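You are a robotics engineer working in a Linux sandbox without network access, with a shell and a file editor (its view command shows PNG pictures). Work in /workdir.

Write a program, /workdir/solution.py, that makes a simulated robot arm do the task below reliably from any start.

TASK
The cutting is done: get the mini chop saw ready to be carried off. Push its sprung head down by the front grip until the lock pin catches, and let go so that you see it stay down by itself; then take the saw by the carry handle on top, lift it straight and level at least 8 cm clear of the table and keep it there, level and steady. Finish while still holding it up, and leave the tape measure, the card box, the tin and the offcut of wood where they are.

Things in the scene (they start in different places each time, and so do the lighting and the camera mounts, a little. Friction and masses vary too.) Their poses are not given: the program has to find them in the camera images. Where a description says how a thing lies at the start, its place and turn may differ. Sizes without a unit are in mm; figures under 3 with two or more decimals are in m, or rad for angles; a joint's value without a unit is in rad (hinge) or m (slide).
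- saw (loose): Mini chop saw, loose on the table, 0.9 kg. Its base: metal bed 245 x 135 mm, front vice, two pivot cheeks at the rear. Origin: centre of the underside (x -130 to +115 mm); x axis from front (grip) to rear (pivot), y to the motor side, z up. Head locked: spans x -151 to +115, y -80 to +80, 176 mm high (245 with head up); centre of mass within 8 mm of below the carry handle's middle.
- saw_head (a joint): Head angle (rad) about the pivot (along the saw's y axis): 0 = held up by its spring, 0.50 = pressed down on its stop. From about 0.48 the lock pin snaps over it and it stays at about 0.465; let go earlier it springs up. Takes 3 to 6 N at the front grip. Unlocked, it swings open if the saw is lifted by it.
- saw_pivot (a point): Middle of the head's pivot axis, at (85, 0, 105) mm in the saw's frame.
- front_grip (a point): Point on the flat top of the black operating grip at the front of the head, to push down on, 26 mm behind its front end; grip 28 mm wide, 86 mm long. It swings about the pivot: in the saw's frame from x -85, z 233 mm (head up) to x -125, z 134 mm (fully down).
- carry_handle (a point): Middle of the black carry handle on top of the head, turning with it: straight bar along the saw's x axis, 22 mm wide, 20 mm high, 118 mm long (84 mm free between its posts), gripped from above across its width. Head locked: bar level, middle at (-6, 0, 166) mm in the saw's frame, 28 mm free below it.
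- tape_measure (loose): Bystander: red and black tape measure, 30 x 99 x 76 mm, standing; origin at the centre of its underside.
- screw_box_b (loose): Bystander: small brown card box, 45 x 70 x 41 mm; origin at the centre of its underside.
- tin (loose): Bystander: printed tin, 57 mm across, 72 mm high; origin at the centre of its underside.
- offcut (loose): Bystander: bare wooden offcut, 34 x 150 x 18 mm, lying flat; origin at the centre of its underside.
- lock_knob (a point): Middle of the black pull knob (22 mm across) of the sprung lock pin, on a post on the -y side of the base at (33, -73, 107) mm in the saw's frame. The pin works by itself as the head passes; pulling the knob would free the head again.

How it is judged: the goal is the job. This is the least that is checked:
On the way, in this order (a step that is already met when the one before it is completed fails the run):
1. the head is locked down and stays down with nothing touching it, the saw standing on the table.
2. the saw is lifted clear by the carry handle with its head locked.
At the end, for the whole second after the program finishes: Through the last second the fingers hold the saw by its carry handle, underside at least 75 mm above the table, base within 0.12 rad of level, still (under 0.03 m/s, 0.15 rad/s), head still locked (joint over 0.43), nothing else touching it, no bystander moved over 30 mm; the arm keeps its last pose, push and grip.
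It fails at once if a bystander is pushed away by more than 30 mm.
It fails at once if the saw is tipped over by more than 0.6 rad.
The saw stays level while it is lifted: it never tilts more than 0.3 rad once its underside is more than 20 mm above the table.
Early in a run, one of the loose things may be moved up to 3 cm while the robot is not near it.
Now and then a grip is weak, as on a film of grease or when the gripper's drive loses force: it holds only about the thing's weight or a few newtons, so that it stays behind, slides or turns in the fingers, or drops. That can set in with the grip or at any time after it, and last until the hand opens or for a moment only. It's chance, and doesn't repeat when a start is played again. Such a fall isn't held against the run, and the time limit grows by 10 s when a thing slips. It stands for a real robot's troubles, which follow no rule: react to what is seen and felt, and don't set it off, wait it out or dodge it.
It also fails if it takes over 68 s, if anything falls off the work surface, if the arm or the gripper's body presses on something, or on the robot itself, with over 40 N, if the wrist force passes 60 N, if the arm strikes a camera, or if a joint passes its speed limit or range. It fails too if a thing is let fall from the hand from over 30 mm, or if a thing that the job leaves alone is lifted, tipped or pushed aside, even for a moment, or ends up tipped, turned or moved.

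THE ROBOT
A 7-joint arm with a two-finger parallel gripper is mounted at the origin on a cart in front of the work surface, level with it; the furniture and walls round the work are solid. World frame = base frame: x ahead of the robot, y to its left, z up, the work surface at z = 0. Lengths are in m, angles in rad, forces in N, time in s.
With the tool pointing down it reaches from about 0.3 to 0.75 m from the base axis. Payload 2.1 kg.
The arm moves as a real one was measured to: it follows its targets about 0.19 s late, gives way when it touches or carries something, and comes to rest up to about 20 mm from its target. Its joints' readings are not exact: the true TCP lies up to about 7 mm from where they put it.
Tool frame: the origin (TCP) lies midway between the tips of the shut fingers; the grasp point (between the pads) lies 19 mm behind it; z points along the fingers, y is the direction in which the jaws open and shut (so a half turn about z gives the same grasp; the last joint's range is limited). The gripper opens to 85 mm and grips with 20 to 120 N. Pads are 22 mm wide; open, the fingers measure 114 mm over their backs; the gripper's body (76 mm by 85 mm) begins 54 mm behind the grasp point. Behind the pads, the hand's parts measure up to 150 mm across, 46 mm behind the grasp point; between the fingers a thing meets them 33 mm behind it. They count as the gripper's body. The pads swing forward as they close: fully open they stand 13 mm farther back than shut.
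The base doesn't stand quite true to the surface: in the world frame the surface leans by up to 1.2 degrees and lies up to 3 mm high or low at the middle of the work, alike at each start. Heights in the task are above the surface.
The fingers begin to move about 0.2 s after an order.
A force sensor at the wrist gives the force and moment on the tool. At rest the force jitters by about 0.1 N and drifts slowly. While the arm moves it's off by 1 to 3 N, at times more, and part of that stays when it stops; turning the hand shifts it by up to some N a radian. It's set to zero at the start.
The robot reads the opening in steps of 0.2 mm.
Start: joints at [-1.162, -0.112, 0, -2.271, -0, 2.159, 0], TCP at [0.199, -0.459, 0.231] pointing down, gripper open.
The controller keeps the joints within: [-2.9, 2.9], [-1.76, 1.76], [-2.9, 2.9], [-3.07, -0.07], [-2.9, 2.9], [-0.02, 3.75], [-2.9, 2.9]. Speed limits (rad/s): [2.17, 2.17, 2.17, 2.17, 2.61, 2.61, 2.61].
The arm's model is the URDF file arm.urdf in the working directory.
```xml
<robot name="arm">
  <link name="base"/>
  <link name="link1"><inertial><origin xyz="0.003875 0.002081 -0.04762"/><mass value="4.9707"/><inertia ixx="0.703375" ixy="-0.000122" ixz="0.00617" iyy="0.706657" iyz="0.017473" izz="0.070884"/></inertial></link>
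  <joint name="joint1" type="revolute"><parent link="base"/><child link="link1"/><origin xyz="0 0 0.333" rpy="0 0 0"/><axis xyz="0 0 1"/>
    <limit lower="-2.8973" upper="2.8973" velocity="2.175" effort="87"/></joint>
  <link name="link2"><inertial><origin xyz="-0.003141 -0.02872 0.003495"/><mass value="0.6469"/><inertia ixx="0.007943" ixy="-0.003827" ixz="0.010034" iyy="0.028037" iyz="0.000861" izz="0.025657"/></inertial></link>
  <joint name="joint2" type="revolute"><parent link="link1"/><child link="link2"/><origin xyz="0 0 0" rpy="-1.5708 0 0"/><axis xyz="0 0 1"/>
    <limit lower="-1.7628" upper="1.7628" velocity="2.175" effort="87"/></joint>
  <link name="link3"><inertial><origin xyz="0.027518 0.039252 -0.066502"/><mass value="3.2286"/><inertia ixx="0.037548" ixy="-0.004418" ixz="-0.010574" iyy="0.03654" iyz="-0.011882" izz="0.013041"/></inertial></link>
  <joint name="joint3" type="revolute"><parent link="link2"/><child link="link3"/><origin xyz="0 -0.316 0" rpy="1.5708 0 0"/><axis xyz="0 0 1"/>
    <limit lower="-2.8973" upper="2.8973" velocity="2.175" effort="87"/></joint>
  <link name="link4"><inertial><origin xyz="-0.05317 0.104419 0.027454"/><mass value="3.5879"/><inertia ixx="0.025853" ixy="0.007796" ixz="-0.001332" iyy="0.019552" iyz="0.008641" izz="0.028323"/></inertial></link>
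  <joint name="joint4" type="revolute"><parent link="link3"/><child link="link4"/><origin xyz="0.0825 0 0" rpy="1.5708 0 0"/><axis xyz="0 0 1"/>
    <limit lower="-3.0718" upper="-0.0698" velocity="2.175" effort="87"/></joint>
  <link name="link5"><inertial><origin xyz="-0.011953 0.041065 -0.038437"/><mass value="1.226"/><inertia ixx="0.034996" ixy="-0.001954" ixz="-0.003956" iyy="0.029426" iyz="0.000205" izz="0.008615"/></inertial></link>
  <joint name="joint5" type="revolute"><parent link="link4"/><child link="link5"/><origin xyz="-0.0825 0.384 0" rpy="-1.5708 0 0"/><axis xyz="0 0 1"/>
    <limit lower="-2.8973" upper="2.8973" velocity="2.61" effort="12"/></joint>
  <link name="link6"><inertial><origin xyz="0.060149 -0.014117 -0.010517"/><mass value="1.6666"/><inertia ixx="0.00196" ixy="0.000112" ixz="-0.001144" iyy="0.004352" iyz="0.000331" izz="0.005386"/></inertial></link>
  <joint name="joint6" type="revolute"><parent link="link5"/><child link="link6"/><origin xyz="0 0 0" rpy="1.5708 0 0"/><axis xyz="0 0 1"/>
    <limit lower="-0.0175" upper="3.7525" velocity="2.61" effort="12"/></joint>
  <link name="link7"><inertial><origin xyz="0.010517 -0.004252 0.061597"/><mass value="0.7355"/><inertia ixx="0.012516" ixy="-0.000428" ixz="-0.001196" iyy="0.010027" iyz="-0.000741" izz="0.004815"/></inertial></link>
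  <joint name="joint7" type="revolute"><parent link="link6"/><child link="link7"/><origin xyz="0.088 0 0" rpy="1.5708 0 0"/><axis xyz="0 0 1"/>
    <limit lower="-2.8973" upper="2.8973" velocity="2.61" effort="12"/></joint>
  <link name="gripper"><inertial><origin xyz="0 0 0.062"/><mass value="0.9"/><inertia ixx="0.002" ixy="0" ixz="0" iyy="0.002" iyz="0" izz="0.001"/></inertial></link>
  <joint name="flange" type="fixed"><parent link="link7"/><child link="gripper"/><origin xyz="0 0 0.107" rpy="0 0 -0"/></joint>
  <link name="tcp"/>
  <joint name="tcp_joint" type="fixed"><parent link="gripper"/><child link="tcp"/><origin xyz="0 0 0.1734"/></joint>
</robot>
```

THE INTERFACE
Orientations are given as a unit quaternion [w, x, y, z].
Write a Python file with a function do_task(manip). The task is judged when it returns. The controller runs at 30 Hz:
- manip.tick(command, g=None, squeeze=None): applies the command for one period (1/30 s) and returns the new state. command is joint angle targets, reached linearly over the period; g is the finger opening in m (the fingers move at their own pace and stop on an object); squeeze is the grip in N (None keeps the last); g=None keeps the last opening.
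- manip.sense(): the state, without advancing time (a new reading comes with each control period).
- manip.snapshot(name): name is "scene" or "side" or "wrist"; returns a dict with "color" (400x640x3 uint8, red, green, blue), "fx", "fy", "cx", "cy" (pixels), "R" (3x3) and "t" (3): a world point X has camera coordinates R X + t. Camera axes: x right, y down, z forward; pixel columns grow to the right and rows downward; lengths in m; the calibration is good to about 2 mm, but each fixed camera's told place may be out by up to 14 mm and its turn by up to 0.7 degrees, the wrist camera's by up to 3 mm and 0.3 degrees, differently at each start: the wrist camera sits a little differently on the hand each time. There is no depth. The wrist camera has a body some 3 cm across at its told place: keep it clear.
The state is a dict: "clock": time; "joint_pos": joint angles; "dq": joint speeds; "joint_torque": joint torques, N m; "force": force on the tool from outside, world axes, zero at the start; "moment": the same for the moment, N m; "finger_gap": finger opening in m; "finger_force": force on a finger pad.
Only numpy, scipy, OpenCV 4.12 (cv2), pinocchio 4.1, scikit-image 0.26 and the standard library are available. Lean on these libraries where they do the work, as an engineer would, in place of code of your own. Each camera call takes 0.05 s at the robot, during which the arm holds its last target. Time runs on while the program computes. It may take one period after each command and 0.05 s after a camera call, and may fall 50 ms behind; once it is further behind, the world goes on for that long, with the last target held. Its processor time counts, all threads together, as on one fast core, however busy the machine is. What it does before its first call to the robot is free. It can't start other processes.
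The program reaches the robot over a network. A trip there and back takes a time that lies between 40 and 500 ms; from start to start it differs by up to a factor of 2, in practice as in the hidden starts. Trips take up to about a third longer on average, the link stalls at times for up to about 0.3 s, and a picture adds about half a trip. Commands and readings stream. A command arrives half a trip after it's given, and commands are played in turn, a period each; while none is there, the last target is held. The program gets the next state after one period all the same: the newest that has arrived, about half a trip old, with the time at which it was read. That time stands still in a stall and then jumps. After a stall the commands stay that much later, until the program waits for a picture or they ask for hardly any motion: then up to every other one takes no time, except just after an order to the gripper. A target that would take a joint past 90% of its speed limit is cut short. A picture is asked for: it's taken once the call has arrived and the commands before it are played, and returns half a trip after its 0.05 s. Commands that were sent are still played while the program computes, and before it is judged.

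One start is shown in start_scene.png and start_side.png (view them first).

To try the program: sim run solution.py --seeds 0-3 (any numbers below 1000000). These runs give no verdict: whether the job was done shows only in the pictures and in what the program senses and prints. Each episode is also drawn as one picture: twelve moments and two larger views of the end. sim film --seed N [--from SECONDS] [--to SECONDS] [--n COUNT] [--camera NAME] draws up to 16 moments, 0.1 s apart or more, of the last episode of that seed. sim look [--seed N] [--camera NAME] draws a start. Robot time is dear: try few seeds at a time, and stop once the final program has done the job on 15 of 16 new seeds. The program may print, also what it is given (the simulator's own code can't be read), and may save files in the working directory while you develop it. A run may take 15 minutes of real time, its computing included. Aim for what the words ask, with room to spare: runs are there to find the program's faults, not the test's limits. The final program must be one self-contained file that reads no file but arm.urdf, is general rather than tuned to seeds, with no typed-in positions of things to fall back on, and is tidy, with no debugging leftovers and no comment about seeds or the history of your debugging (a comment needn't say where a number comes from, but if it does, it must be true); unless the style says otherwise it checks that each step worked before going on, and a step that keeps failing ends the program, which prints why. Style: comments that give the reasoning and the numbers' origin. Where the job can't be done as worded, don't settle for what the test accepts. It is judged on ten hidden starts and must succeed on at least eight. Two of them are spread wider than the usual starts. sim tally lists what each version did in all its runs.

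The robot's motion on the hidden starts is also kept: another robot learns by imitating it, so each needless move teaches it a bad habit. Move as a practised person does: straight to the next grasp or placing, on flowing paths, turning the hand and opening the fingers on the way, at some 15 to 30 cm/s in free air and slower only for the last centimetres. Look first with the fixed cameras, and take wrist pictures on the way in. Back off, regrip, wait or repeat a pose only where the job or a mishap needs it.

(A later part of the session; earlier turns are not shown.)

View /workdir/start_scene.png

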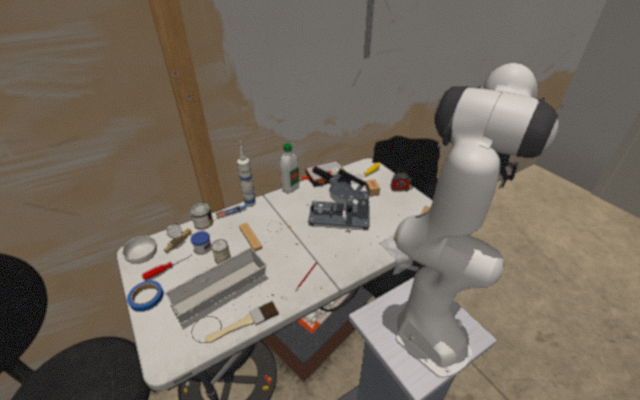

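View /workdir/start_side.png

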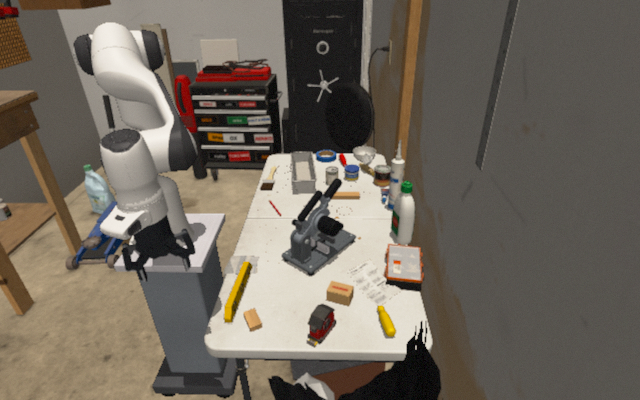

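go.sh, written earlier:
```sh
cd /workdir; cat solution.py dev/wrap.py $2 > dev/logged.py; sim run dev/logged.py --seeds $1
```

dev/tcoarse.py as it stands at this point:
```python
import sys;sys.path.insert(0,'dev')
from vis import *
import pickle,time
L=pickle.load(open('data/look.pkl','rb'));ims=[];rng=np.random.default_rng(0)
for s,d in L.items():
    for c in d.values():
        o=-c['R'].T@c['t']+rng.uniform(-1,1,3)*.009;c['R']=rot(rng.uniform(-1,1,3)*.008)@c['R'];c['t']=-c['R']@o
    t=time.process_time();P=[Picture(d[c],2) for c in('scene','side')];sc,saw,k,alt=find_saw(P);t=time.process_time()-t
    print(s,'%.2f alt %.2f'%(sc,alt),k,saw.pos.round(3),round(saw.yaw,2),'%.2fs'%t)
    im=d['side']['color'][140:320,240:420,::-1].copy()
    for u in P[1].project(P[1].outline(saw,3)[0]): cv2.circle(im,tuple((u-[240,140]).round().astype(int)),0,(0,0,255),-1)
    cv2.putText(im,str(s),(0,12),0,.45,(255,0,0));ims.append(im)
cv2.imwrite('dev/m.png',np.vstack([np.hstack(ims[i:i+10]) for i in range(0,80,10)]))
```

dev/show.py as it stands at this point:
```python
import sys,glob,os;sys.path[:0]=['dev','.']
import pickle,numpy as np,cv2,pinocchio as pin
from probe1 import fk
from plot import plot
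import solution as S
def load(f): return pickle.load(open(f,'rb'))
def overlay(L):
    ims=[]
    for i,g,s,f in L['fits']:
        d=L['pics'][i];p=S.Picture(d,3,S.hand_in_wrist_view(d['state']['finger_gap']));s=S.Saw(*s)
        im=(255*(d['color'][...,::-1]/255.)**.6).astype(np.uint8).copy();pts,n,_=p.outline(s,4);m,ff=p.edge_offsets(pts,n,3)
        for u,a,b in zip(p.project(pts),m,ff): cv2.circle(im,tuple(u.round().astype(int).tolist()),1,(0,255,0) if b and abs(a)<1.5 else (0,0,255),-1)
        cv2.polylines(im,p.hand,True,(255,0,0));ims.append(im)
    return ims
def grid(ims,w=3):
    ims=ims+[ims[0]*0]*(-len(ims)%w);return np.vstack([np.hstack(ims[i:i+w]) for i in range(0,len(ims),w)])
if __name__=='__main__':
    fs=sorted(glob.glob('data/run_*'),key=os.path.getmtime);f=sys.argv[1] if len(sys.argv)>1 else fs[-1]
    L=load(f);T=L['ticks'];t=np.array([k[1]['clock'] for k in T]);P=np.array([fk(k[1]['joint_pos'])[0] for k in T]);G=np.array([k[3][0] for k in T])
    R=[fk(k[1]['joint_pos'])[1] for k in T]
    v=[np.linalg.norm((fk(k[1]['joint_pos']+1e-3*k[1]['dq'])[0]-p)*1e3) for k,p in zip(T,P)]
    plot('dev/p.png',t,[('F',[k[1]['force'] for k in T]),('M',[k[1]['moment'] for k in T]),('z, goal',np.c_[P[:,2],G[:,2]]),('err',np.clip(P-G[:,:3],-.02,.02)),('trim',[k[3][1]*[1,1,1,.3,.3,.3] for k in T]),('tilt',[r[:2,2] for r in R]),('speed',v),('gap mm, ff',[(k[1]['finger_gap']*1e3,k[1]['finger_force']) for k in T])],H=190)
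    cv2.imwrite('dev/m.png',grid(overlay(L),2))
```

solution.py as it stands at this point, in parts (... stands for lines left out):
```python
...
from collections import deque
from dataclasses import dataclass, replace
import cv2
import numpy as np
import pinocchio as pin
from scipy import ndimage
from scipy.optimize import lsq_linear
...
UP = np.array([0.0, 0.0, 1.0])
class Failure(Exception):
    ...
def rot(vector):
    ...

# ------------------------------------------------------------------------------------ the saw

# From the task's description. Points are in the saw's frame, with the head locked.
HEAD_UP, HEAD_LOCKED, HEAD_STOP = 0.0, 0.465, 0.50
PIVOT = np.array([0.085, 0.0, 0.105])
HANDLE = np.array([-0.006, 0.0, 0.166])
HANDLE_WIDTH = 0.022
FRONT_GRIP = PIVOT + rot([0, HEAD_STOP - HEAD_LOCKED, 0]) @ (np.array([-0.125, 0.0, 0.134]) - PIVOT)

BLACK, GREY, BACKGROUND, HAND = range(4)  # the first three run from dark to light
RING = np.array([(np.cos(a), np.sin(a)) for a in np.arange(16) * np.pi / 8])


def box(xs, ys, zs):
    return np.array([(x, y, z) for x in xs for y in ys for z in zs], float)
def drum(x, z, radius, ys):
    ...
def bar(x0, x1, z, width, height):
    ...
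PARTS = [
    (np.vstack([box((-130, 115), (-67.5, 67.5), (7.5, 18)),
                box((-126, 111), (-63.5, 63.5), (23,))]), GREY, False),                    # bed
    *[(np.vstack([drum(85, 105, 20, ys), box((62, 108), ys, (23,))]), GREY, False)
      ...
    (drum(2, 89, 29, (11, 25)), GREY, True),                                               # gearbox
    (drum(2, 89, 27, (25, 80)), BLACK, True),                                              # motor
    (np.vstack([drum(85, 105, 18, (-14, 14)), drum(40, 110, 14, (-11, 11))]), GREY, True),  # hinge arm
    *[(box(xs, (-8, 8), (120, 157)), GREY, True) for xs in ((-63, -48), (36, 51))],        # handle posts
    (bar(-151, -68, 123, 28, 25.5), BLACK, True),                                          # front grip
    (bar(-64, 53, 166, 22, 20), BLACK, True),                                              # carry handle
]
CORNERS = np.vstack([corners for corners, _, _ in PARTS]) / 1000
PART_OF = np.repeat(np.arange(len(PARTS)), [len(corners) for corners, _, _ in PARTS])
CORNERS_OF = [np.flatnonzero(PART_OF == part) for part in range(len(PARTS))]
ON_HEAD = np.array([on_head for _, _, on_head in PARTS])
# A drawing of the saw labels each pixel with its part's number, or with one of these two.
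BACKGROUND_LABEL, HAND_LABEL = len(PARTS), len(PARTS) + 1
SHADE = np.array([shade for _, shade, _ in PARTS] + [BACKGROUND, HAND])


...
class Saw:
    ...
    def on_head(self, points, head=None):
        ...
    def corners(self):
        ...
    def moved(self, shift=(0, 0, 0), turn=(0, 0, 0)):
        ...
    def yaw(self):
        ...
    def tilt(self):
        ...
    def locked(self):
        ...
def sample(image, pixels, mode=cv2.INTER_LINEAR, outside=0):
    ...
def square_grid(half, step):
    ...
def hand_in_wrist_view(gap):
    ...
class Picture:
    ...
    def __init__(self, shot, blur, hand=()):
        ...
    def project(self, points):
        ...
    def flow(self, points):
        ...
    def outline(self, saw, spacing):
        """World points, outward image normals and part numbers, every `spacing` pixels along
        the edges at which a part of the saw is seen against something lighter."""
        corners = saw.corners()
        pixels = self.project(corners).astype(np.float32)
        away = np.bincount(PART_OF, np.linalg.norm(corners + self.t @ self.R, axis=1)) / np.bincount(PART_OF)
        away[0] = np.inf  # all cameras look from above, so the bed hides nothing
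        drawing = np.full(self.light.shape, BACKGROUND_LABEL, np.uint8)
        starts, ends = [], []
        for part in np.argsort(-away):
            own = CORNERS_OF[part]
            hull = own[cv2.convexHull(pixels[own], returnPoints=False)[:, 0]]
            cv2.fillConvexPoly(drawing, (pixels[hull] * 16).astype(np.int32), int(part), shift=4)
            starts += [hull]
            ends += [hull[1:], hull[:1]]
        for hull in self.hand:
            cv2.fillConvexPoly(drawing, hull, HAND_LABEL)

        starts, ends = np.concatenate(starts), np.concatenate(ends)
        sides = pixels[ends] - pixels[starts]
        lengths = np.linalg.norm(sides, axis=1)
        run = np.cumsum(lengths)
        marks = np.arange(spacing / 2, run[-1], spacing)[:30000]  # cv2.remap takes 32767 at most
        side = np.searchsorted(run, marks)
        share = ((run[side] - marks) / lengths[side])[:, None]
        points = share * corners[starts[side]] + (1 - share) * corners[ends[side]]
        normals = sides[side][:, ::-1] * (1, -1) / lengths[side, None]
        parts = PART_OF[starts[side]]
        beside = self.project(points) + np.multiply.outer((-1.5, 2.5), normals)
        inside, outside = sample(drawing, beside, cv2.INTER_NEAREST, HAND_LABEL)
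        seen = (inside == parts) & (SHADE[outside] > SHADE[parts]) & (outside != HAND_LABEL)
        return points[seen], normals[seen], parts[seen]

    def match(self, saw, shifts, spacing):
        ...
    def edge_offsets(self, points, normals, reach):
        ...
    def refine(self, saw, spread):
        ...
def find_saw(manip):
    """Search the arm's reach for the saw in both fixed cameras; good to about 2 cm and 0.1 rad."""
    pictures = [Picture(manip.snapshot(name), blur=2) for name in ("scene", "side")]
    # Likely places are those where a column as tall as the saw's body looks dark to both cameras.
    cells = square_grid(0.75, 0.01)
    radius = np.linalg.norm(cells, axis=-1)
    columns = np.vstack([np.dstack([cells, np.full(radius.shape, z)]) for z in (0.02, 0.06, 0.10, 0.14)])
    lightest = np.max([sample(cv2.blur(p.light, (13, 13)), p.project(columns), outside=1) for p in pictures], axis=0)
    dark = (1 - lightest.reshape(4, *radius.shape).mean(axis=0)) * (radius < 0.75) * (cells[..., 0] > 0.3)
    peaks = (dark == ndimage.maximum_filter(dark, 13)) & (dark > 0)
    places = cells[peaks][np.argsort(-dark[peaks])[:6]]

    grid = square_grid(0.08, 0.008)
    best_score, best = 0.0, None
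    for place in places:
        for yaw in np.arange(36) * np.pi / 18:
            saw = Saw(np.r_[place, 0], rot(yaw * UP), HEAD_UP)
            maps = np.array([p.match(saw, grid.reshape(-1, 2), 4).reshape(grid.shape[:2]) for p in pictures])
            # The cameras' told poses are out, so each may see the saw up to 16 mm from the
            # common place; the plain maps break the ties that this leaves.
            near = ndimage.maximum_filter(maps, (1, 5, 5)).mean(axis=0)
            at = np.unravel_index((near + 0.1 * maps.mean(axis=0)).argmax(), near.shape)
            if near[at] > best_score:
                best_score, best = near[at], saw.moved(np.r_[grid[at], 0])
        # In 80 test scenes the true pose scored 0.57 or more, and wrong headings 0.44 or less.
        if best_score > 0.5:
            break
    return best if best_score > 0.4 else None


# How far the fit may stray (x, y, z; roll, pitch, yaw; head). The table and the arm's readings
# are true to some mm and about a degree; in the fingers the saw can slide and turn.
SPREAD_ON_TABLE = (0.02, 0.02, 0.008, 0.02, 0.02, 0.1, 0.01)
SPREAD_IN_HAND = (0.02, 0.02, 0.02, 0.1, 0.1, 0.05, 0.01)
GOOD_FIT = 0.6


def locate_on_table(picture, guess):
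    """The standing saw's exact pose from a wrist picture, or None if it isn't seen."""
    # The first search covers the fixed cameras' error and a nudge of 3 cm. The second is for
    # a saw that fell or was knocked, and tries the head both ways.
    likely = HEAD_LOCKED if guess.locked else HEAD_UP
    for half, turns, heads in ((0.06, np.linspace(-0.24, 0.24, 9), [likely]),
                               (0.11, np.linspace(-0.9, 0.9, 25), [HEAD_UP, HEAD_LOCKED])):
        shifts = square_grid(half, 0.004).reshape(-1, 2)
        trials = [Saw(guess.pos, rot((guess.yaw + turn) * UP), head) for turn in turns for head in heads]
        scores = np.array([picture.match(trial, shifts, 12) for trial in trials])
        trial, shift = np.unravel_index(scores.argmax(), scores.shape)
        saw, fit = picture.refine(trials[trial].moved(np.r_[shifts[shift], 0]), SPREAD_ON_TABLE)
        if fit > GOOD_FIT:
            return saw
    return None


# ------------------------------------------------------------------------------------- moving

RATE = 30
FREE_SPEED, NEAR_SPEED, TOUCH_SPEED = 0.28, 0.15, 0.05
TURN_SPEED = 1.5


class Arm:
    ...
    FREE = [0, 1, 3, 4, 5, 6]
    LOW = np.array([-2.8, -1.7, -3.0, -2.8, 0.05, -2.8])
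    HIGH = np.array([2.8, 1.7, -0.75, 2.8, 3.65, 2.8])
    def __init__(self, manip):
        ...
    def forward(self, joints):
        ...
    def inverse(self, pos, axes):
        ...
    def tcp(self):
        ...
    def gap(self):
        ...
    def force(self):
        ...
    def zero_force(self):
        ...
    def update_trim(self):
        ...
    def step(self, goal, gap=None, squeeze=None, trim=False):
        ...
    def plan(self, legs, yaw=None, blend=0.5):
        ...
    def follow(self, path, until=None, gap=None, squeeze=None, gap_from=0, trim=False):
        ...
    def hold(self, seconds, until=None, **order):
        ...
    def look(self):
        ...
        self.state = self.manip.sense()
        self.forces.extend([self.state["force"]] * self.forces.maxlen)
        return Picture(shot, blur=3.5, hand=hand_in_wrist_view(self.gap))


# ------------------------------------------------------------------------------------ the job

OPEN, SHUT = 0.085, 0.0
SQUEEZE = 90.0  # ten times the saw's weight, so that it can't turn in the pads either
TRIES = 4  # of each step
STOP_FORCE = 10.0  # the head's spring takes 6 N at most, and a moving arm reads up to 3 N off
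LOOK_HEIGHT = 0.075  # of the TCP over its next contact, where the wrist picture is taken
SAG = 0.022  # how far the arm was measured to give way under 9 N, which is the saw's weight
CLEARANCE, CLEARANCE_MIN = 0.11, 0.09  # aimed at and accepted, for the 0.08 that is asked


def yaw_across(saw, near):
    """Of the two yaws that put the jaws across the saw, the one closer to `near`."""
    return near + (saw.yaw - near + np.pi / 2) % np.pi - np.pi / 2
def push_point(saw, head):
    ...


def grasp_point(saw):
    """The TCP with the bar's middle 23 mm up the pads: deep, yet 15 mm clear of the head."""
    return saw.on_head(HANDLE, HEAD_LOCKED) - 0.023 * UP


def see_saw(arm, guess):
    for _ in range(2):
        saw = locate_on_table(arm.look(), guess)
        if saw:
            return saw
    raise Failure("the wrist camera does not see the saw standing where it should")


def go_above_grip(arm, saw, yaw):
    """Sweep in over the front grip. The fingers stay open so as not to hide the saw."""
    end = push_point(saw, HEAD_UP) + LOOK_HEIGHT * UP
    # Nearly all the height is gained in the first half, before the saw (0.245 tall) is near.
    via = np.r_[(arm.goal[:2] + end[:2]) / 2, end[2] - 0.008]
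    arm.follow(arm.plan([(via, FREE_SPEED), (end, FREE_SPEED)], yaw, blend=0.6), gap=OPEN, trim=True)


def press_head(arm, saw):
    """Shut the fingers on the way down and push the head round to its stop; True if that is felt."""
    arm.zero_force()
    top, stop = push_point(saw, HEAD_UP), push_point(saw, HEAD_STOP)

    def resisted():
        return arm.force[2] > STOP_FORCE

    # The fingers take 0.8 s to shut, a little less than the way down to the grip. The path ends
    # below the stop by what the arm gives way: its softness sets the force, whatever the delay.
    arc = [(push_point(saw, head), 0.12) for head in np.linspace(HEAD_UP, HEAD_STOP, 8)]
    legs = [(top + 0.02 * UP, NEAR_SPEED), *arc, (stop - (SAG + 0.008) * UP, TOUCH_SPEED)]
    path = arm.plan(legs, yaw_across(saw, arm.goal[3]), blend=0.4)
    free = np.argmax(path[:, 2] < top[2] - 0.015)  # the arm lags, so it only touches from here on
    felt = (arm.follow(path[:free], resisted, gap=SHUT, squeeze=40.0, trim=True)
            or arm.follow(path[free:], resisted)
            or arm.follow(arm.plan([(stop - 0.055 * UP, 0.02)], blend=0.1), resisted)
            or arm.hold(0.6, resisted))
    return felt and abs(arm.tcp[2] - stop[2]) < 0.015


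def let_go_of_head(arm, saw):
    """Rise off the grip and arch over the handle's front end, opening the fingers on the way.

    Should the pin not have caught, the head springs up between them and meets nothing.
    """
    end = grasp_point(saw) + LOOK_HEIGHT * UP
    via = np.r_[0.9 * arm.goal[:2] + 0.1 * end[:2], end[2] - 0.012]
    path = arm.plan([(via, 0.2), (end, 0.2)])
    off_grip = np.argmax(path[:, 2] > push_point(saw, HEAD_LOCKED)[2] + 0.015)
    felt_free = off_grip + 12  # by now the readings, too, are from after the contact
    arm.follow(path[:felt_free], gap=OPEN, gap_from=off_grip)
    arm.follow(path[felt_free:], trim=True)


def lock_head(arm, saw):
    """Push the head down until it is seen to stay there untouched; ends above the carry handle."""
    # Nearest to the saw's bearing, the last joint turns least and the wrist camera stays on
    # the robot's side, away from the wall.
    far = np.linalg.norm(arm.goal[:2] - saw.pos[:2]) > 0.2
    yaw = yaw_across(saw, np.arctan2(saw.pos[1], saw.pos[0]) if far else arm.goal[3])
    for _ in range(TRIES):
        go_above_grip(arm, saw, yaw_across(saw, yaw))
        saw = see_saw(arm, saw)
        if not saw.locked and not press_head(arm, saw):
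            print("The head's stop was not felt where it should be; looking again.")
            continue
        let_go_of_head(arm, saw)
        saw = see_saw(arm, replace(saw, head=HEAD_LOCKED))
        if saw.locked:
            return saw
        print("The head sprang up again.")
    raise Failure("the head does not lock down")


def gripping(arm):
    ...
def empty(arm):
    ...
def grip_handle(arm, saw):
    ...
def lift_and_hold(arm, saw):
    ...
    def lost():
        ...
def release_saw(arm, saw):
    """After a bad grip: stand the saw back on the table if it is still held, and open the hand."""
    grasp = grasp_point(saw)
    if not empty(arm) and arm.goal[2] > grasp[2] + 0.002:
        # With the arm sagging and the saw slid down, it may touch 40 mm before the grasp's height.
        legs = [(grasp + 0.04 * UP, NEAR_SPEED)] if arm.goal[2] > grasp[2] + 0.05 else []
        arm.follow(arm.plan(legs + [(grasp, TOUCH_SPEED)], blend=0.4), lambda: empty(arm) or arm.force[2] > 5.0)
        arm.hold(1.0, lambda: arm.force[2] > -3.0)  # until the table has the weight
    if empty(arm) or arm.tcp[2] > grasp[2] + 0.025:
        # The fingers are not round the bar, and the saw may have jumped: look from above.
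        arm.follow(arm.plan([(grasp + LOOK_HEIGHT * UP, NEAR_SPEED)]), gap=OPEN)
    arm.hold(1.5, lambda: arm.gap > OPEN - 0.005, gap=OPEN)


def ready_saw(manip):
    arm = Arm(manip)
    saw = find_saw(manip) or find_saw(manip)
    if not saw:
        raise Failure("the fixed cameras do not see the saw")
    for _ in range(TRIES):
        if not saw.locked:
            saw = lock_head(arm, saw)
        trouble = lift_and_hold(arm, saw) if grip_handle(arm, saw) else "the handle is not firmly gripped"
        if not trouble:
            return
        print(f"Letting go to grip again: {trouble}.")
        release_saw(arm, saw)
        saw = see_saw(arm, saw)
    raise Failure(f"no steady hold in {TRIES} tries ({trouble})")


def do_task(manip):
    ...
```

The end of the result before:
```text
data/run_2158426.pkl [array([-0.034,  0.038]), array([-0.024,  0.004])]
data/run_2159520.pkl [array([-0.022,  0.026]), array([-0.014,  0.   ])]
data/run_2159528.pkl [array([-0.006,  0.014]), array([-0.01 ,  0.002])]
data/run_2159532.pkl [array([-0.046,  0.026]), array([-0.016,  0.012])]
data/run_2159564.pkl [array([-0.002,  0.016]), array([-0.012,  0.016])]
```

```bash
cd /workdir; python3 - <<'E'
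s=open('solution.py').read()
def rep(a,b):
    global s
    assert s.count(a)==1,a
    s=s.replace(a,b)
def between(a,b,new):
    global s
    i=s.index(a);j=s.index(b,i);s=s[:i]+new+s[j:]
between('def bar(','CORNERS = ','''def bar(x0, x1, z, width, height, taper, tip):
    """Corners of a bar along x, between round and square in section, that narrows over the
    last `taper` of each end to the share `tip`."""
    section = np.sign(RING) * np.abs(RING) ** 0.79 * (width / 2, height / 2)
    stations = ((x0, tip), (x0 + taper, 1), (x1 - taper, 1), (x1, tip))
    return np.array([(x, k * u, z + k * v) for x, k in stations for u, v in section])


def part(shade, on_head, *shapes):
    return np.vstack(shapes) / 1000, shade, on_head


# Convex parts in mm, with the head locked: the task's sizes, completed and adjusted by fitting
# the outline to wrist pictures of the saw from several sides.
PARTS = [
    part(GREY, False, box((-130, 115), (-64.5, 64.5), (11, 20)), box((-127, 112), (-67.5, 67.5), (11, 20)),
         box((-126, 111), (-63.5, 63.5), (23,))),                                               # bed
    part(GREY, False, drum(85, 105, 22, (16.5, 25)), box((62, 107), (16.5, 25), (23,))),        # cheeks
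    part(GREY, False, drum(85, 105, 22, (-25, -16.5)), box((62, 107), (-25, -16.5), (23,))),
    part(GREY, False, box((21, 44.5), (-59.5, -35), (23, 123))),                                # lock post
    part(BLACK, False, drum(33, 107, 10.5, (-78.5, -68))),                                      # lock knob
    part(BLACK, False, drum(0, 38, 11, (-128, -113.5))[:, [1, 0, 2]]),                          # vice knob
    part(GREY, True, drum(-4, 84.5, 46, (-11, 11))),                                            # blade guard
    part(GREY, True, drum(1.3, 92, 29, (11, 25))),                                              # gearbox
    part(BLACK, True, drum(1.3, 92, 27.3, (23.5, 76)), drum(1.3, 92, 25, (79.5,))),             # motor
    part(GREY, True, drum(85, 105, 18, (-14, 14)), drum(40, 110, 14, (-11, 11))),               # hinge arm
    part(GREY, True, box((-63, -48), (-8, 8), (120, 157))),                                     # handle posts
    part(GREY, True, box((36, 51), (-8, 8), (120, 157))),
    part(BLACK, True, bar(-150, -67, 126, 28.2, 25.3, 8.5, 0.65)),                              # front grip
    part(BLACK, True, bar(-63.3, 54.3, 168.5, 22.4, 19.8, 6.2, 0.56)),                          # carry handle
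]
''')
rep("for corners, _, _ in PARTS]) / 1000","for corners, _, _ in PARTS])")
rep("np.flatnonzero(PART_OF == part) for part in range","np.flatnonzero(PART_OF == number) for number in range")
rep('''        for part in np.argsort(-away):
            own = CORNERS_OF[part]''','''        for number in np.argsort(-away):
            own = CORNERS_OF[number]''')
rep("int(part), shift","int(number), shift")
rep("HANDLE_WIDTH = 0.022\n","HANDLE_WIDTH = 0.022\nSAW_HEIGHT = 0.245  # with the head up\n")
rep("(1, 5, 5)","(1, 7, 7)");rep("up to 16 mm from","up to 24 mm from")
between("    # The first search covers","        shifts = square_grid(half",'''    # The first search covers the fixed cameras' error and a nudge of 3 cm; the second is for
    # a saw that fell or was knocked. The head is tried both ways, whatever is expected of it.
    for half, turns in ((0.068, np.linspace(-0.21, 0.21, 7)), (0.12, np.linspace(-0.91, 0.91, 27))):
''')
rep("for head in heads]","for head in (HEAD_UP, HEAD_LOCKED)]")
rep("GOOD_FIT = 0.6","GOOD_FIT = 0.65  # true fits were seen to reach about 0.9, one with the head the wrong way 0.55")
rep("OPEN, SHUT = 0.085, 0.0\n",'''OPEN, SHUT = 0.085, 0.0
# Both fingertips still land on the 28 mm grip at this gap, and one of them does if the saw is
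# nudged up to 3 cm sideways after the last look.
PUSH_GAP = 0.018
''')
rep("LOOK_HEIGHT = 0.075  # of the TCP over its next contact, where the wrist picture is taken\n",
'''# Wrist pictures are taken close, so that they are fresh at the contact: with the TCP this far
# above the push point and the grasp, the tips pass about 4 cm over the saw.
LOOK_OVER_GRIP, LOOK_OVER_HANDLE = 0.045, 0.07
''')
between("def go_above_grip","def lock_head",'''def go_above_grip(arm, saw, yaw):
    """Arch in over the front grip, with the fingers wide enough not to hide the saw."""
    end = push_point(saw, HEAD_UP) + LOOK_OVER_GRIP * UP
    # The height is gained in the first half of the way, before the saw is near.
    via = np.r_[(arm.goal[:2] + end[:2]) / 2, end[2] + 0.015]
    path = arm.plan([(via, FREE_SPEED), (end, FREE_SPEED)], yaw, blend=0.6)
    # After a missed push the fingers are beside the grip: opened there, they would shove it.
    clear = np.argmax(path[:, 2] > saw.pos[2] + SAW_HEIGHT)
    arm.follow(path[:clear])
    arm.follow(path[clear:], gap=0.07, trim=True)


def press_head(arm, saw):
    """Close the fingers on the way down and push the head round to its stop; True if that is felt."""
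    arm.zero_force()
    top, stop = push_point(saw, HEAD_UP), push_point(saw, HEAD_STOP)

    def at_stop_height():
        return abs(arm.tcp[2] - stop[2]) < 0.015

    def over():
        return arm.force[2] > STOP_FORCE or (arm.tcp[2] < stop[2] and not at_stop_height())

    # The fingers take 0.6 s to close, a little less than the way down to the grip. The path ends
    # below the stop by what the arm gives way: its softness sets the force, whatever the delay.
    arc = [(push_point(saw, head), 0.12) for head in np.linspace(HEAD_UP, HEAD_STOP, 8)]
    legs = [(top + 0.022 * UP, NEAR_SPEED), *arc, (stop - (SAG + 0.006) * UP, 0.07)]
    path = arm.plan(legs, yaw_across(saw, arm.goal[3]), blend=0.4)
    touch = np.argmax(path[:, 2] < top[2] - 0.015)  # the arm lags, so it is free until here
    ended = (arm.follow(path[:touch], over, gap=PUSH_GAP, squeeze=40.0, trim=True)
             or arm.follow(path[touch:], over)
             or arm.follow(arm.plan([(stop - 0.055 * UP, 0.02)], blend=0.1), over)
             or arm.hold(0.6, over))
    return ended and at_stop_height()


def let_go_of_head(arm, saw):
    """Rise off the grip and arch over the handle's front end, opening the fingers on the way.

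    Should the pin not have caught, the head springs up between them and meets nothing.
    """
    end = grasp_point(saw) + LOOK_OVER_HANDLE * UP
    via = np.r_[0.9 * arm.goal[:2] + 0.1 * end[:2], max(arm.goal[2], end[2] - 0.008)]
    path = arm.plan([(via, 0.2), (end, 0.2)], blend=0.45)
    off_grip = np.argmax(path[:, 2] > push_point(saw, HEAD_LOCKED)[2] + 0.015)
    read_free = off_grip + 12  # 0.4 s on, the readings too are from after the contact
    arm.follow(path[:read_free], gap=OPEN, gap_from=off_grip)
    arm.follow(path[read_free:], trim=True)


''')
rep("grasp + LOOK_HEIGHT * UP","grasp + LOOK_OVER_HANDLE * UP")
open('solution.py','w').write(s)
E
cat > dev/tc2.py <<'E'
import sys;sys.path[:0]=['dev','.']
from show import *
import time,re,inspect
src=inspect.getsource(S.find_saw).replace("best_score, best = 0.0, None","best_score, best = 0.0, None; A=[]").replace("            if near[at] >","            A.append((near[at],yaw))\n            if near[at] >").replace("return best if best_score > 0.4 else None","return best,best_score,max(a for a,y in A if np.cos(y-best.yaw)<.8),len(A)")
exec(src,S.__dict__)
class M:
    def __init__(s,d): s.d=d
    def snapshot(s,n): return s.d[n]
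D=list(load('data/look.pkl').values());rng=np.random.default_rng(1)
for d in D:
    for c in d.values():
        o=-c['R'].T@c['t']+rng.uniform(-1,1,3)*.009;c['R']=S.rot(rng.uniform(-1,1,3)*.008)@c['R'];c['t']=-c['R']@o
r=np.array([S.find_saw(M(d))[1:] for d in D]);print(r.min(0),r.max(0),(r[:,0]-r[:,1]).min())
for f in sorted(glob.glob('data/run_*'),key=os.path.getmtime):
    L=load(f);r=S.find_saw(M({p['name']:p for p in L['pics']}));print(np.round(r[1:],2),(r[0].pos-L['fits'][0][2][0]).round(3))
E
OMP_NUM_THREADS=1 python3 dev/tc2.py; bash dev/go.sh 4-7
```

```text
[ 0.46662799  0.26913579 36.        ] [  0.74474801   0.43672895 216.        ] 0.1974921979658973
[ 0.7   0.35 36.  ] [-0.023  0.026 -0.009]
[ 0.71  0.4  36.  ] [-0.014  0.018 -0.006]
[ 0.69  0.36 36.  ] [-0.01   0.011 -0.003]
[ 0.67  0.34 36.  ] [-0.025  0.02  -0.006]
[ 0.72  0.37 36.  ] [-0.013  0.016 -0.008]
seed 4: ran (12.82 s, 0.08 s of it while the program computed)
  peaks (forces smoothed over 0.04 s; joint_speed as a share of its limit): {'wrist_N': 17.35, 'joint_speed': 0.38}
  printed:
      fit t=2.85 q=0.94 [ 0.606  -0.0802  0.0019] yaw 1.399 tilt 0.021 head -0.004 moved [-0.0002  0.0018  0.0016]
      fit t=6.62 q=0.95 [ 0.6251 -0.0868  0.0027] yaw 1.402 tilt 0.017 head 0.463 moved [ 0.001  -0.0007  0.001 ]
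      fit t=10.38 q=0.94 [ 0.6243 -0.0843  0.1104] yaw 1.403 tilt 0.013 head 0.457 moved [-0.0007  0.0021 -0.0001]
      fit t=11.03 q=0.94 [ 0.6243 -0.0843  0.1104] yaw 1.403 tilt 0.013 head 0.457 moved [-0.0007  0.0021 -0.0001]
    Done: the head is locked and the saw is held up, level and steady.
      log data/run_2162225.pkl snap 0.21
seed 5: ran (13.77 s, 0.25 s of it while the program computed)
  peaks (forces smoothed over 0.04 s; joint_speed as a share of its limit): {'wrist_N': 14.76, 'joint_speed': 0.34}
  printed:
      fit t=3.67 q=0.98 [0.6026 0.0385 0.0058] yaw -2.089 tilt 0.020 head -0.002 moved [-0.0031 -0.0023  0.0058]
      fit t=7.53 q=0.94 [0.5757 0.0518 0.0038] yaw -2.084 tilt 0.018 head 0.463 moved [-0.0017 -0.0014 -0.0019]
      fit t=11.31 q=0.93 [0.5724 0.0546 0.1114] yaw -2.081 tilt 0.019 head 0.464 moved [-0.002   0.0035  0.0003]
      fit t=11.97 q=0.93 [0.5724 0.0546 0.1114] yaw -2.081 tilt 0.019 head 0.464 moved [-0.002   0.0035  0.0003]
    Done: the head is locked and the saw is held up, level and steady.
      log data/run_2162222.pkl snap 0.23
seed 6: ran (13.48 s, 0.19 s of it while the program computed)
  peaks (forces smoothed over 0.04 s; joint_speed as a share of its limit): {'wrist_N': 15.19, 'joint_speed': 0.33}
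  printed:
      fit t=3.07 q=0.93 [ 0.5908 -0.1309  0.0055] yaw 2.029 tilt 0.022 head -0.002 moved [0.0002 0.0007 0.0049]
      fit t=7.11 q=0.94 [ 0.615  -0.1318  0.0065] yaw 2.033 tilt 0.021 head 0.466 moved [-0.0016  0.0019  0.0009]
      fit t=10.92 q=0.95 [ 0.6181 -0.1291  0.1173] yaw 2.034 tilt 0.021 head 0.463 moved [-0.0017  0.0017  0.0007]
      fit t=11.63 q=0.95 [ 0.618  -0.1291  0.1173] yaw 2.034 tilt 0.021 head 0.463 moved [-0.0017  0.0017  0.0007]
    Done: the head is locked and the saw is held up, level and steady.
      log data/run_2162238.pkl snap 0.28
seed 7: ran (13.16 s, 0.27 s of it while the program computed)
  peaks (forces smoothed over 0.04 s; joint_speed as a share of its limit): {'wrist_N': 17.86, 'joint_speed': 0.33}
  printed:
      fit t=3.38 q=0.97 [0.5187 0.008  0.0064] yaw -2.307 tilt 0.021 head -0.003 moved [-0.0028 -0.002   0.0062]
      fit t=7.17 q=0.97 [0.5175 0.0093 0.0051] yaw -2.302 tilt 0.020 head 0.465 moved [-0.0005  0.0022 -0.0013]
      fit t=10.72 q=0.93 [0.52   0.012  0.1157] yaw -2.298 tilt 0.018 head 0.464 moved [-0.0005  0.0021 -0.0004]
      fit t=11.32 q=0.93 [0.52   0.012  0.1157] yaw -2.298 tilt 0.017 head 0.464 moved [-0.0005  0.0021 -0.0004]
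    Done: the head is locked and the saw is held up, level and steady.
      log data/run_2162249.pkl snap 0.18
seed 4 drawn, picture: /workdir/pics/film_11_4.png
seed 5 drawn, picture: /workdir/pics/film_11_5.png
seed 6 drawn, picture: /workdir/pics/film_11_6.png
seed 7 drawn, picture: /workdir/pics/film_11_7.png
4 run
```

```bash
cd /workdir; sim film --seed 5 --from 3.4 --to 4.9 --n 16 --camera wrist; sim film --seed 6 --from 2.9 --to 4.4 --n 16 --camera wrist;  sim film --seed 4 --from 2.6 --to 4.1 --n 16 --camera wrist; python3 - <<'E'
import cv2,glob,os,numpy as np
fs=sorted(glob.glob('pics/part_*'),key=os.path.getmtime)[-3:]
cv2.imwrite('dev/m.png',np.hstack([np.vstack([cv2.imread(f)[:,i*300+60:i*300+240][j*225:(j+1)*225] if 0 else np.hstack([cv2.imread(f)[j*225:(j+1)*225,i*300:i*300+230] for j in range(k*2,k*2+2) for i in range(4)]) for f in fs for k in range(2)])]))
E
```

View /workdir/dev/m.png

```text
picture: /workdir/pics/part_3_5.png
picture: /workdir/pics/part_4_6.png
picture: /workdir/pics/part_5_4.png
```

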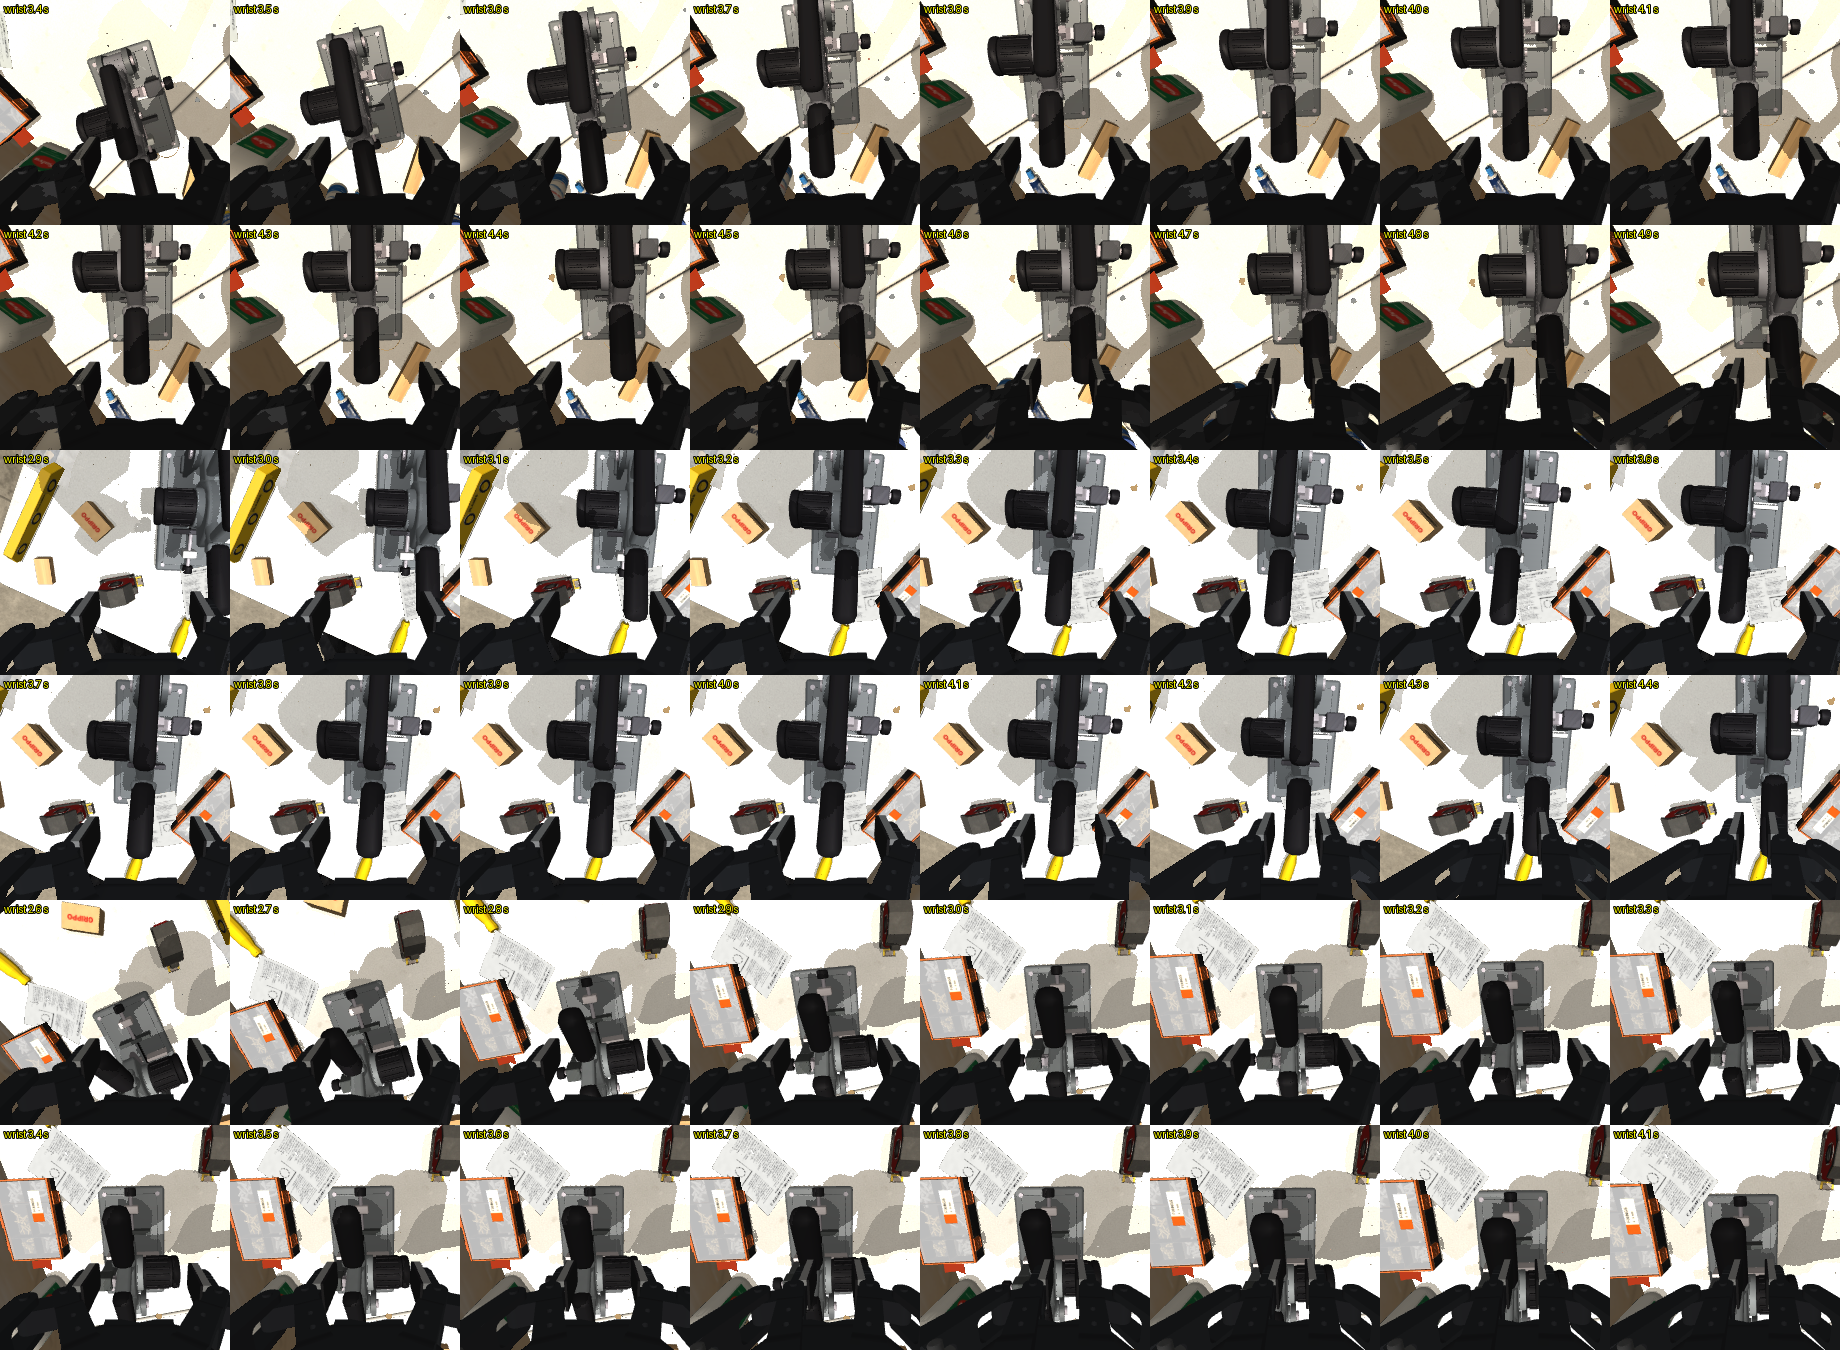

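```bash
cd /workdir; cat > dev/late.py <<'E'
_ga=go_above_grip
def go_above_grip(arm,saw,yaw):
    arm.hold(1.5); _ga(arm,saw,yaw)
E
bash dev/go.sh 5-6 dev/late.py
```

```text
seed 5: ran (15.12 s, 0.13 s of it while the program computed)
  peaks (forces smoothed over 0.04 s; joint_speed as a share of its limit): {'wrist_N': 14.69, 'joint_speed': 0.34}
  printed:
      fit t=5.14 q=0.96 [0.6026 0.0385 0.0058] yaw -2.089 tilt 0.020 head -0.002 moved [-0.0031 -0.0022  0.0058]
      fit t=8.92 q=0.94 [0.5757 0.0517 0.0038] yaw -2.084 tilt 0.018 head 0.463 moved [-0.0017 -0.0015 -0.0019]
      fit t=12.70 q=0.93 [0.5725 0.0545 0.1114] yaw -2.081 tilt 0.019 head 0.464 moved [-0.0017  0.0033  0.0004]
      fit t=13.34 q=0.93 [0.5725 0.0545 0.1114] yaw -2.081 tilt 0.019 head 0.464 moved [-0.0017  0.0033  0.0004]
    Done: the head is locked and the saw is held up, level and steady.
      log data/run_2163155.pkl snap 0.23
seed 6: ran (14.82 s, 0.12 s of it while the program computed)
  peaks (forces smoothed over 0.04 s; joint_speed as a share of its limit): {'wrist_N': 15.32, 'joint_speed': 0.32}
  printed:
      fit t=4.53 q=0.93 [ 0.5907 -0.1306  0.0055] yaw 2.029 tilt 0.019 head -0.002 moved [0.0002 0.0007 0.005 ]
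      fit t=8.42 q=0.94 [ 0.615  -0.1318  0.0064] yaw 2.034 tilt 0.020 head 0.467 moved [-0.0014  0.0016  0.0008]
      fit t=12.18 q=0.93 [ 0.6182 -0.1291  0.1173] yaw 2.034 tilt 0.021 head 0.463 moved [-0.0018  0.0019  0.0008]
      fit t=12.97 q=0.93 [ 0.6182 -0.1291  0.1173] yaw 2.034 tilt 0.021 head 0.463 moved [-0.0018  0.0019  0.0008]
    Done: the head is locked and the saw is held up, level and steady.
      log data/run_2163150.pkl snap 0.28
seed 5 drawn, picture: /workdir/pics/film_13_5.png
seed 6 drawn, picture: /workdir/pics/film_13_6.png
2 run
```

```bash
cd /workdir; python3 - <<'E'
s=open('solution.py').read()
def rep(a,b):
    global s
    assert s.count(a)==1,a
    s=s.replace(a,b)
def between(a,b,new):
    global s
    i=s.index(a);j=s.index(b,i);s=s[:i]+new+s[j:]
between("GOOD_FIT = ","# ------------------------------------------------------------------------------------- moving",'''# True fits were seen to reach 0.9. A saw placed wrongly along its length can still match all
# its long edges, so anything under SURE_FIT is compared with a wide search first.
GOOD_FIT, SURE_FIT = 0.65, 0.85
# Searches as (distance, turn) to either side: after a wrist picture, room for a nudge of 3 cm;
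# after the fixed cameras, for their error as well; and for a saw that fell or was knocked.
NUDGED, ROUGHLY_KNOWN, LOST = (0.04, 0.07), (0.068, 0.21), (0.12, 0.91)


def locate_on_table(picture, guess, search):
    """The standing saw's exact pose from a wrist picture, or None if it isn't seen.

    The head is tried both up and locked, whatever is expected of it.
    """
    best, best_fit = None, GOOD_FIT
    for distance, turn in (search, LOST):
        shifts = square_grid(distance, 0.004).reshape(-1, 2)
        trials = [Saw(guess.pos, rot((guess.yaw + change) * UP), head)
                  for change in np.arange(-turn, turn + 0.01, 0.07) for head in (HEAD_UP, HEAD_LOCKED)]
        scores = np.array([picture.match(trial, shifts, 12) for trial in trials])
        trial, shift = np.unravel_index(scores.argmax(), scores.shape)
        saw, fit = picture.refine(trials[trial].moved(np.r_[shifts[shift], 0]), SPREAD_ON_TABLE)
        if fit > best_fit:
            best, best_fit = saw, fit
        if fit > SURE_FIT:
            break
    return best


''')
between("# Wrist pictures are taken close","SAG = ",'''# Heights of the TCP over the push point and the grasp for the wrist pictures. At the last look
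# before the push, the open fingertips are 25 mm above the saw's top.
FIRST_LOOK, LAST_LOOK, HANDLE_LOOK = 0.09, 0.03, 0.07
''')
s=s.replace("LOOK_OVER_HANDLE","HANDLE_LOOK")
rep('''# Both fingertips still land on the 28 mm grip at this gap, and one of them does if the saw is
# nudged up to 3 cm sideways after the last look.''','''# Both fingertips land on the 28 mm grip at this gap, and one still does if the aim is 3 cm out.''')
between("def see_saw","def press_head",'''def see_saw(arm, guess, search):
    for _ in range(2):
        saw = locate_on_table(arm.look(), guess, search)
        if saw:
            return saw
    raise Failure("the wrist camera does not see the saw standing where it should")


def approach_grip(arm, saw, yaw):
    """Arch in to just above the front grip, and return the saw as it is seen from there.

    A picture on the way in corrects the fixed cameras. The saw may yet be moved until the hand
    is at it, so another is taken last thing. Till then the fingers stay wide, not to hide it.
    """
    end = push_point(saw, HEAD_UP) + FIRST_LOOK * UP
    end[:2] += 0.06 * (arm.goal[:2] - end[:2])  # short of the grip, so the way on is forward and down
    # Most of the height is gained in the first half of the way, before the saw is near.
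    via = np.r_[(arm.goal[:2] + end[:2]) / 2, end[2] - 0.015]
    path = arm.plan([(via, FREE_SPEED), (end, FREE_SPEED)], yaw)
    # After a missed push the fingers are beside the grip: opened there, they would shove it.
    clear = np.argmax(path[:, 2] > saw.pos[2] + SAW_HEIGHT)
    arm.follow(path[:clear])
    arm.follow(path[clear:], gap=0.06, trim=True)
    saw = see_saw(arm, saw, ROUGHLY_KNOWN)
    if saw.locked:
        return saw
    end = push_point(saw, HEAD_UP) + LAST_LOOK * UP
    arm.follow(arm.plan([(end, 0.18)], yaw_across(saw, yaw), blend=0.35), trim=True)
    return see_saw(arm, saw, NUDGED)


''')
rep("The fingers take 0.6 s to close","The fingers take 0.5 s to close")
rep("(top + 0.022 * UP, NEAR_SPEED), *arc","(top + 0.02 * UP, 0.12), *arc")
rep('''        go_above_grip(arm, saw, yaw_across(saw, yaw))
        saw = see_saw(arm, saw)
''','''        saw = approach_grip(arm, saw, yaw_across(saw, yaw))
''')
rep("see_saw(arm, replace(saw, head=HEAD_LOCKED))","see_saw(arm, saw, NUDGED)")
rep("        saw = see_saw(arm, saw)\n","        saw = see_saw(arm, saw, ROUGHLY_KNOWN)\n")
open('solution.py','w').write(s)
E
cat > dev/tloc.py <<'E'
import sys;sys.path[:0]=['dev','.']
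from show import *
import time
rng=np.random.default_rng(0);worst=[];T={};bad=0;n=0
for f in sorted(glob.glob('data/run_*'),key=os.path.getmtime)[-int(sys.argv[1]):]:
    L=load(f)
    for i,g,s,q in L['fits']:
        s=S.Saw(*s)
        if s.pos[2]>.03 or q<.8: continue
        d=L['pics'][i];p=S.Picture(d,3.5,S.hand_in_wrist_view(d['state']['finger_gap']))
        fq=[]
        for dx in(-.06,-.04,-.025,-.015,.015,.025,.04,.06):
            r,qq=p.refine(s.moved(dx*s.axes[:,0]),S.SPREAD_ON_TABLE)
            if np.linalg.norm(r.on_head(S.HANDLE)-s.on_head(S.HANDLE))>.005: fq.append(qq)
        worst.append(max(fq,default=0))
        for name,se,k in(('n',S.NUDGED,.033),('r',S.ROUGHLY_KNOWN,.065),('far',S.NUDGED,.1)):
            for _ in range(2):
                a=rng.uniform(0,7);g=s.moved([k*np.cos(a),k*np.sin(a),-s.pos[2]*(name=='r')],[0,0,rng.uniform(-1,1)*(se[1] if name!='far' else .7)])
                t=time.process_time();r=S.locate_on_table(p,g,se);T.setdefault(name,[]).append(time.process_time()-t);n+=1
                e=9 if r is None else np.linalg.norm(r.on_head(S.HANDLE)-s.on_head(S.HANDLE))
                if e>.004: print(f,i,name,e);bad+=1
print(n,bad,np.round(sorted(worst)[-8:],2),{k:(np.median(v).round(3),np.max(v).round(3)) for k,v in T.items()})
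E
OMP_NUM_THREADS=1 python3 dev/tloc.py 6; bash dev/go.sh 4-6
```

```text
72 0 [0.57 0.58 0.59 0.61 0.62 0.64 0.65 0.65] {'n': (np.float64(0.022), np.float64(0.027)), 'r': (np.float64(0.054), np.float64(0.074)), 'far': (np.float64(0.411), np.float64(0.699))}
seed 4: ran (13.53 s, 0.08 s of it while the program computed)
  peaks (forces smoothed over 0.04 s; joint_speed as a share of its limit): {'wrist_N': 16.71, 'joint_speed': 0.4}
  printed:
      fit t=2.68 q=0.96 [ 0.6054 -0.0816  0.0014] yaw 1.396 tilt 0.020 head -0.003 moved [-0.0003  0.0004  0.001 ]
      fit t=3.59 q=0.93 [ 0.6237 -0.0892  0.0018] yaw 1.398 tilt 0.021 head -0.003 moved [ 0.0003  0.0004 -0.0001]
      fit t=7.41 q=0.96 [ 0.625  -0.087   0.0024] yaw 1.401 tilt 0.018 head 0.463 moved [-0.0009  0.0001  0.0008]
      fit t=11.12 q=0.93 [ 0.6242 -0.0845  0.1099] yaw 1.403 tilt 0.013 head 0.457 moved [-0.0002  0.0021  0.0002]
      fit t=11.76 q=0.93 [ 0.6242 -0.0845  0.1099] yaw 1.403 tilt 0.013 head 0.457 moved [-0.0002  0.0021  0.0002]
    Done: the head is locked and the saw is held up, level and steady.
      log data/run_2163954.pkl snap 0.21
seed 5: ran (14.25 s, 0.06 s of it while the program computed)
  peaks (forces smoothed over 0.04 s; joint_speed as a share of its limit): {'wrist_N': 15.57, 'joint_speed': 0.33}
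  printed:
      fit t=3.39 q=0.98 [0.6027 0.037  0.0048] yaw -2.091 tilt 0.019 head -0.002 moved [-0.0028  0.0004  0.0048]
      fit t=4.39 q=0.96 [0.5767 0.0499 0.0049] yaw -2.088 tilt 0.022 head -0.002 moved [-0.0021 -0.0016  0.0001]
      fit t=8.18 q=0.96 [0.5761 0.0522 0.004 ] yaw -2.084 tilt 0.020 head 0.466 moved [ 0.0002 -0.0005 -0.0009]
      fit t=11.81 q=0.93 [0.5761 0.0552 0.1138] yaw -2.082 tilt 0.019 head 0.464 moved [-0.0009  0.0023  0.    ]
      fit t=12.47 q=0.93 [0.5761 0.0552 0.1138] yaw -2.082 tilt 0.019 head 0.464 moved [-0.0009  0.0023  0.    ]
    Done: the head is locked and the saw is held up, level and steady.
      log data/run_2163951.pkl snap 0.23
seed 6: ran (14.01 s, 0.08 s of it while the program computed)
  peaks (forces smoothed over 0.04 s; joint_speed as a share of its limit): {'wrist_N': 15.46, 'joint_speed': 0.33}
  printed:
      fit t=2.86 q=0.96 [ 0.5902 -0.1326  0.0053] yaw 2.028 tilt 0.023 head -0.000 moved [ 0.0003 -0.0005  0.0046]
      fit t=3.99 q=0.94 [ 0.6138 -0.1342  0.0055] yaw 2.030 tilt 0.022 head -0.002 moved [-0.0022  0.0026 -0.0004]
      fit t=7.74 q=0.93 [ 0.615  -0.132   0.0066] yaw 2.032 tilt 0.021 head 0.465 moved [-0.0008  0.0011  0.0011]
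      fit t=11.42 q=0.94 [ 0.6153 -0.1285  0.1162] yaw 2.034 tilt 0.019 head 0.462 moved [-0.0013  0.0019  0.0004]
      fit t=12.10 q=0.93 [ 0.6153 -0.1285  0.1162] yaw 2.034 tilt 0.019 head 0.463 moved [-0.0014  0.0019  0.0004]
    Done: the head is locked and the saw is held up, level and steady.
      log data/run_2163953.pkl snap 0.28
seed 4 drawn, picture: /workdir/pics/film_16_4.png
seed 5 drawn, picture: /workdir/pics/film_16_5.png
seed 6 drawn, picture: /workdir/pics/film_16_6.png
3 run
```

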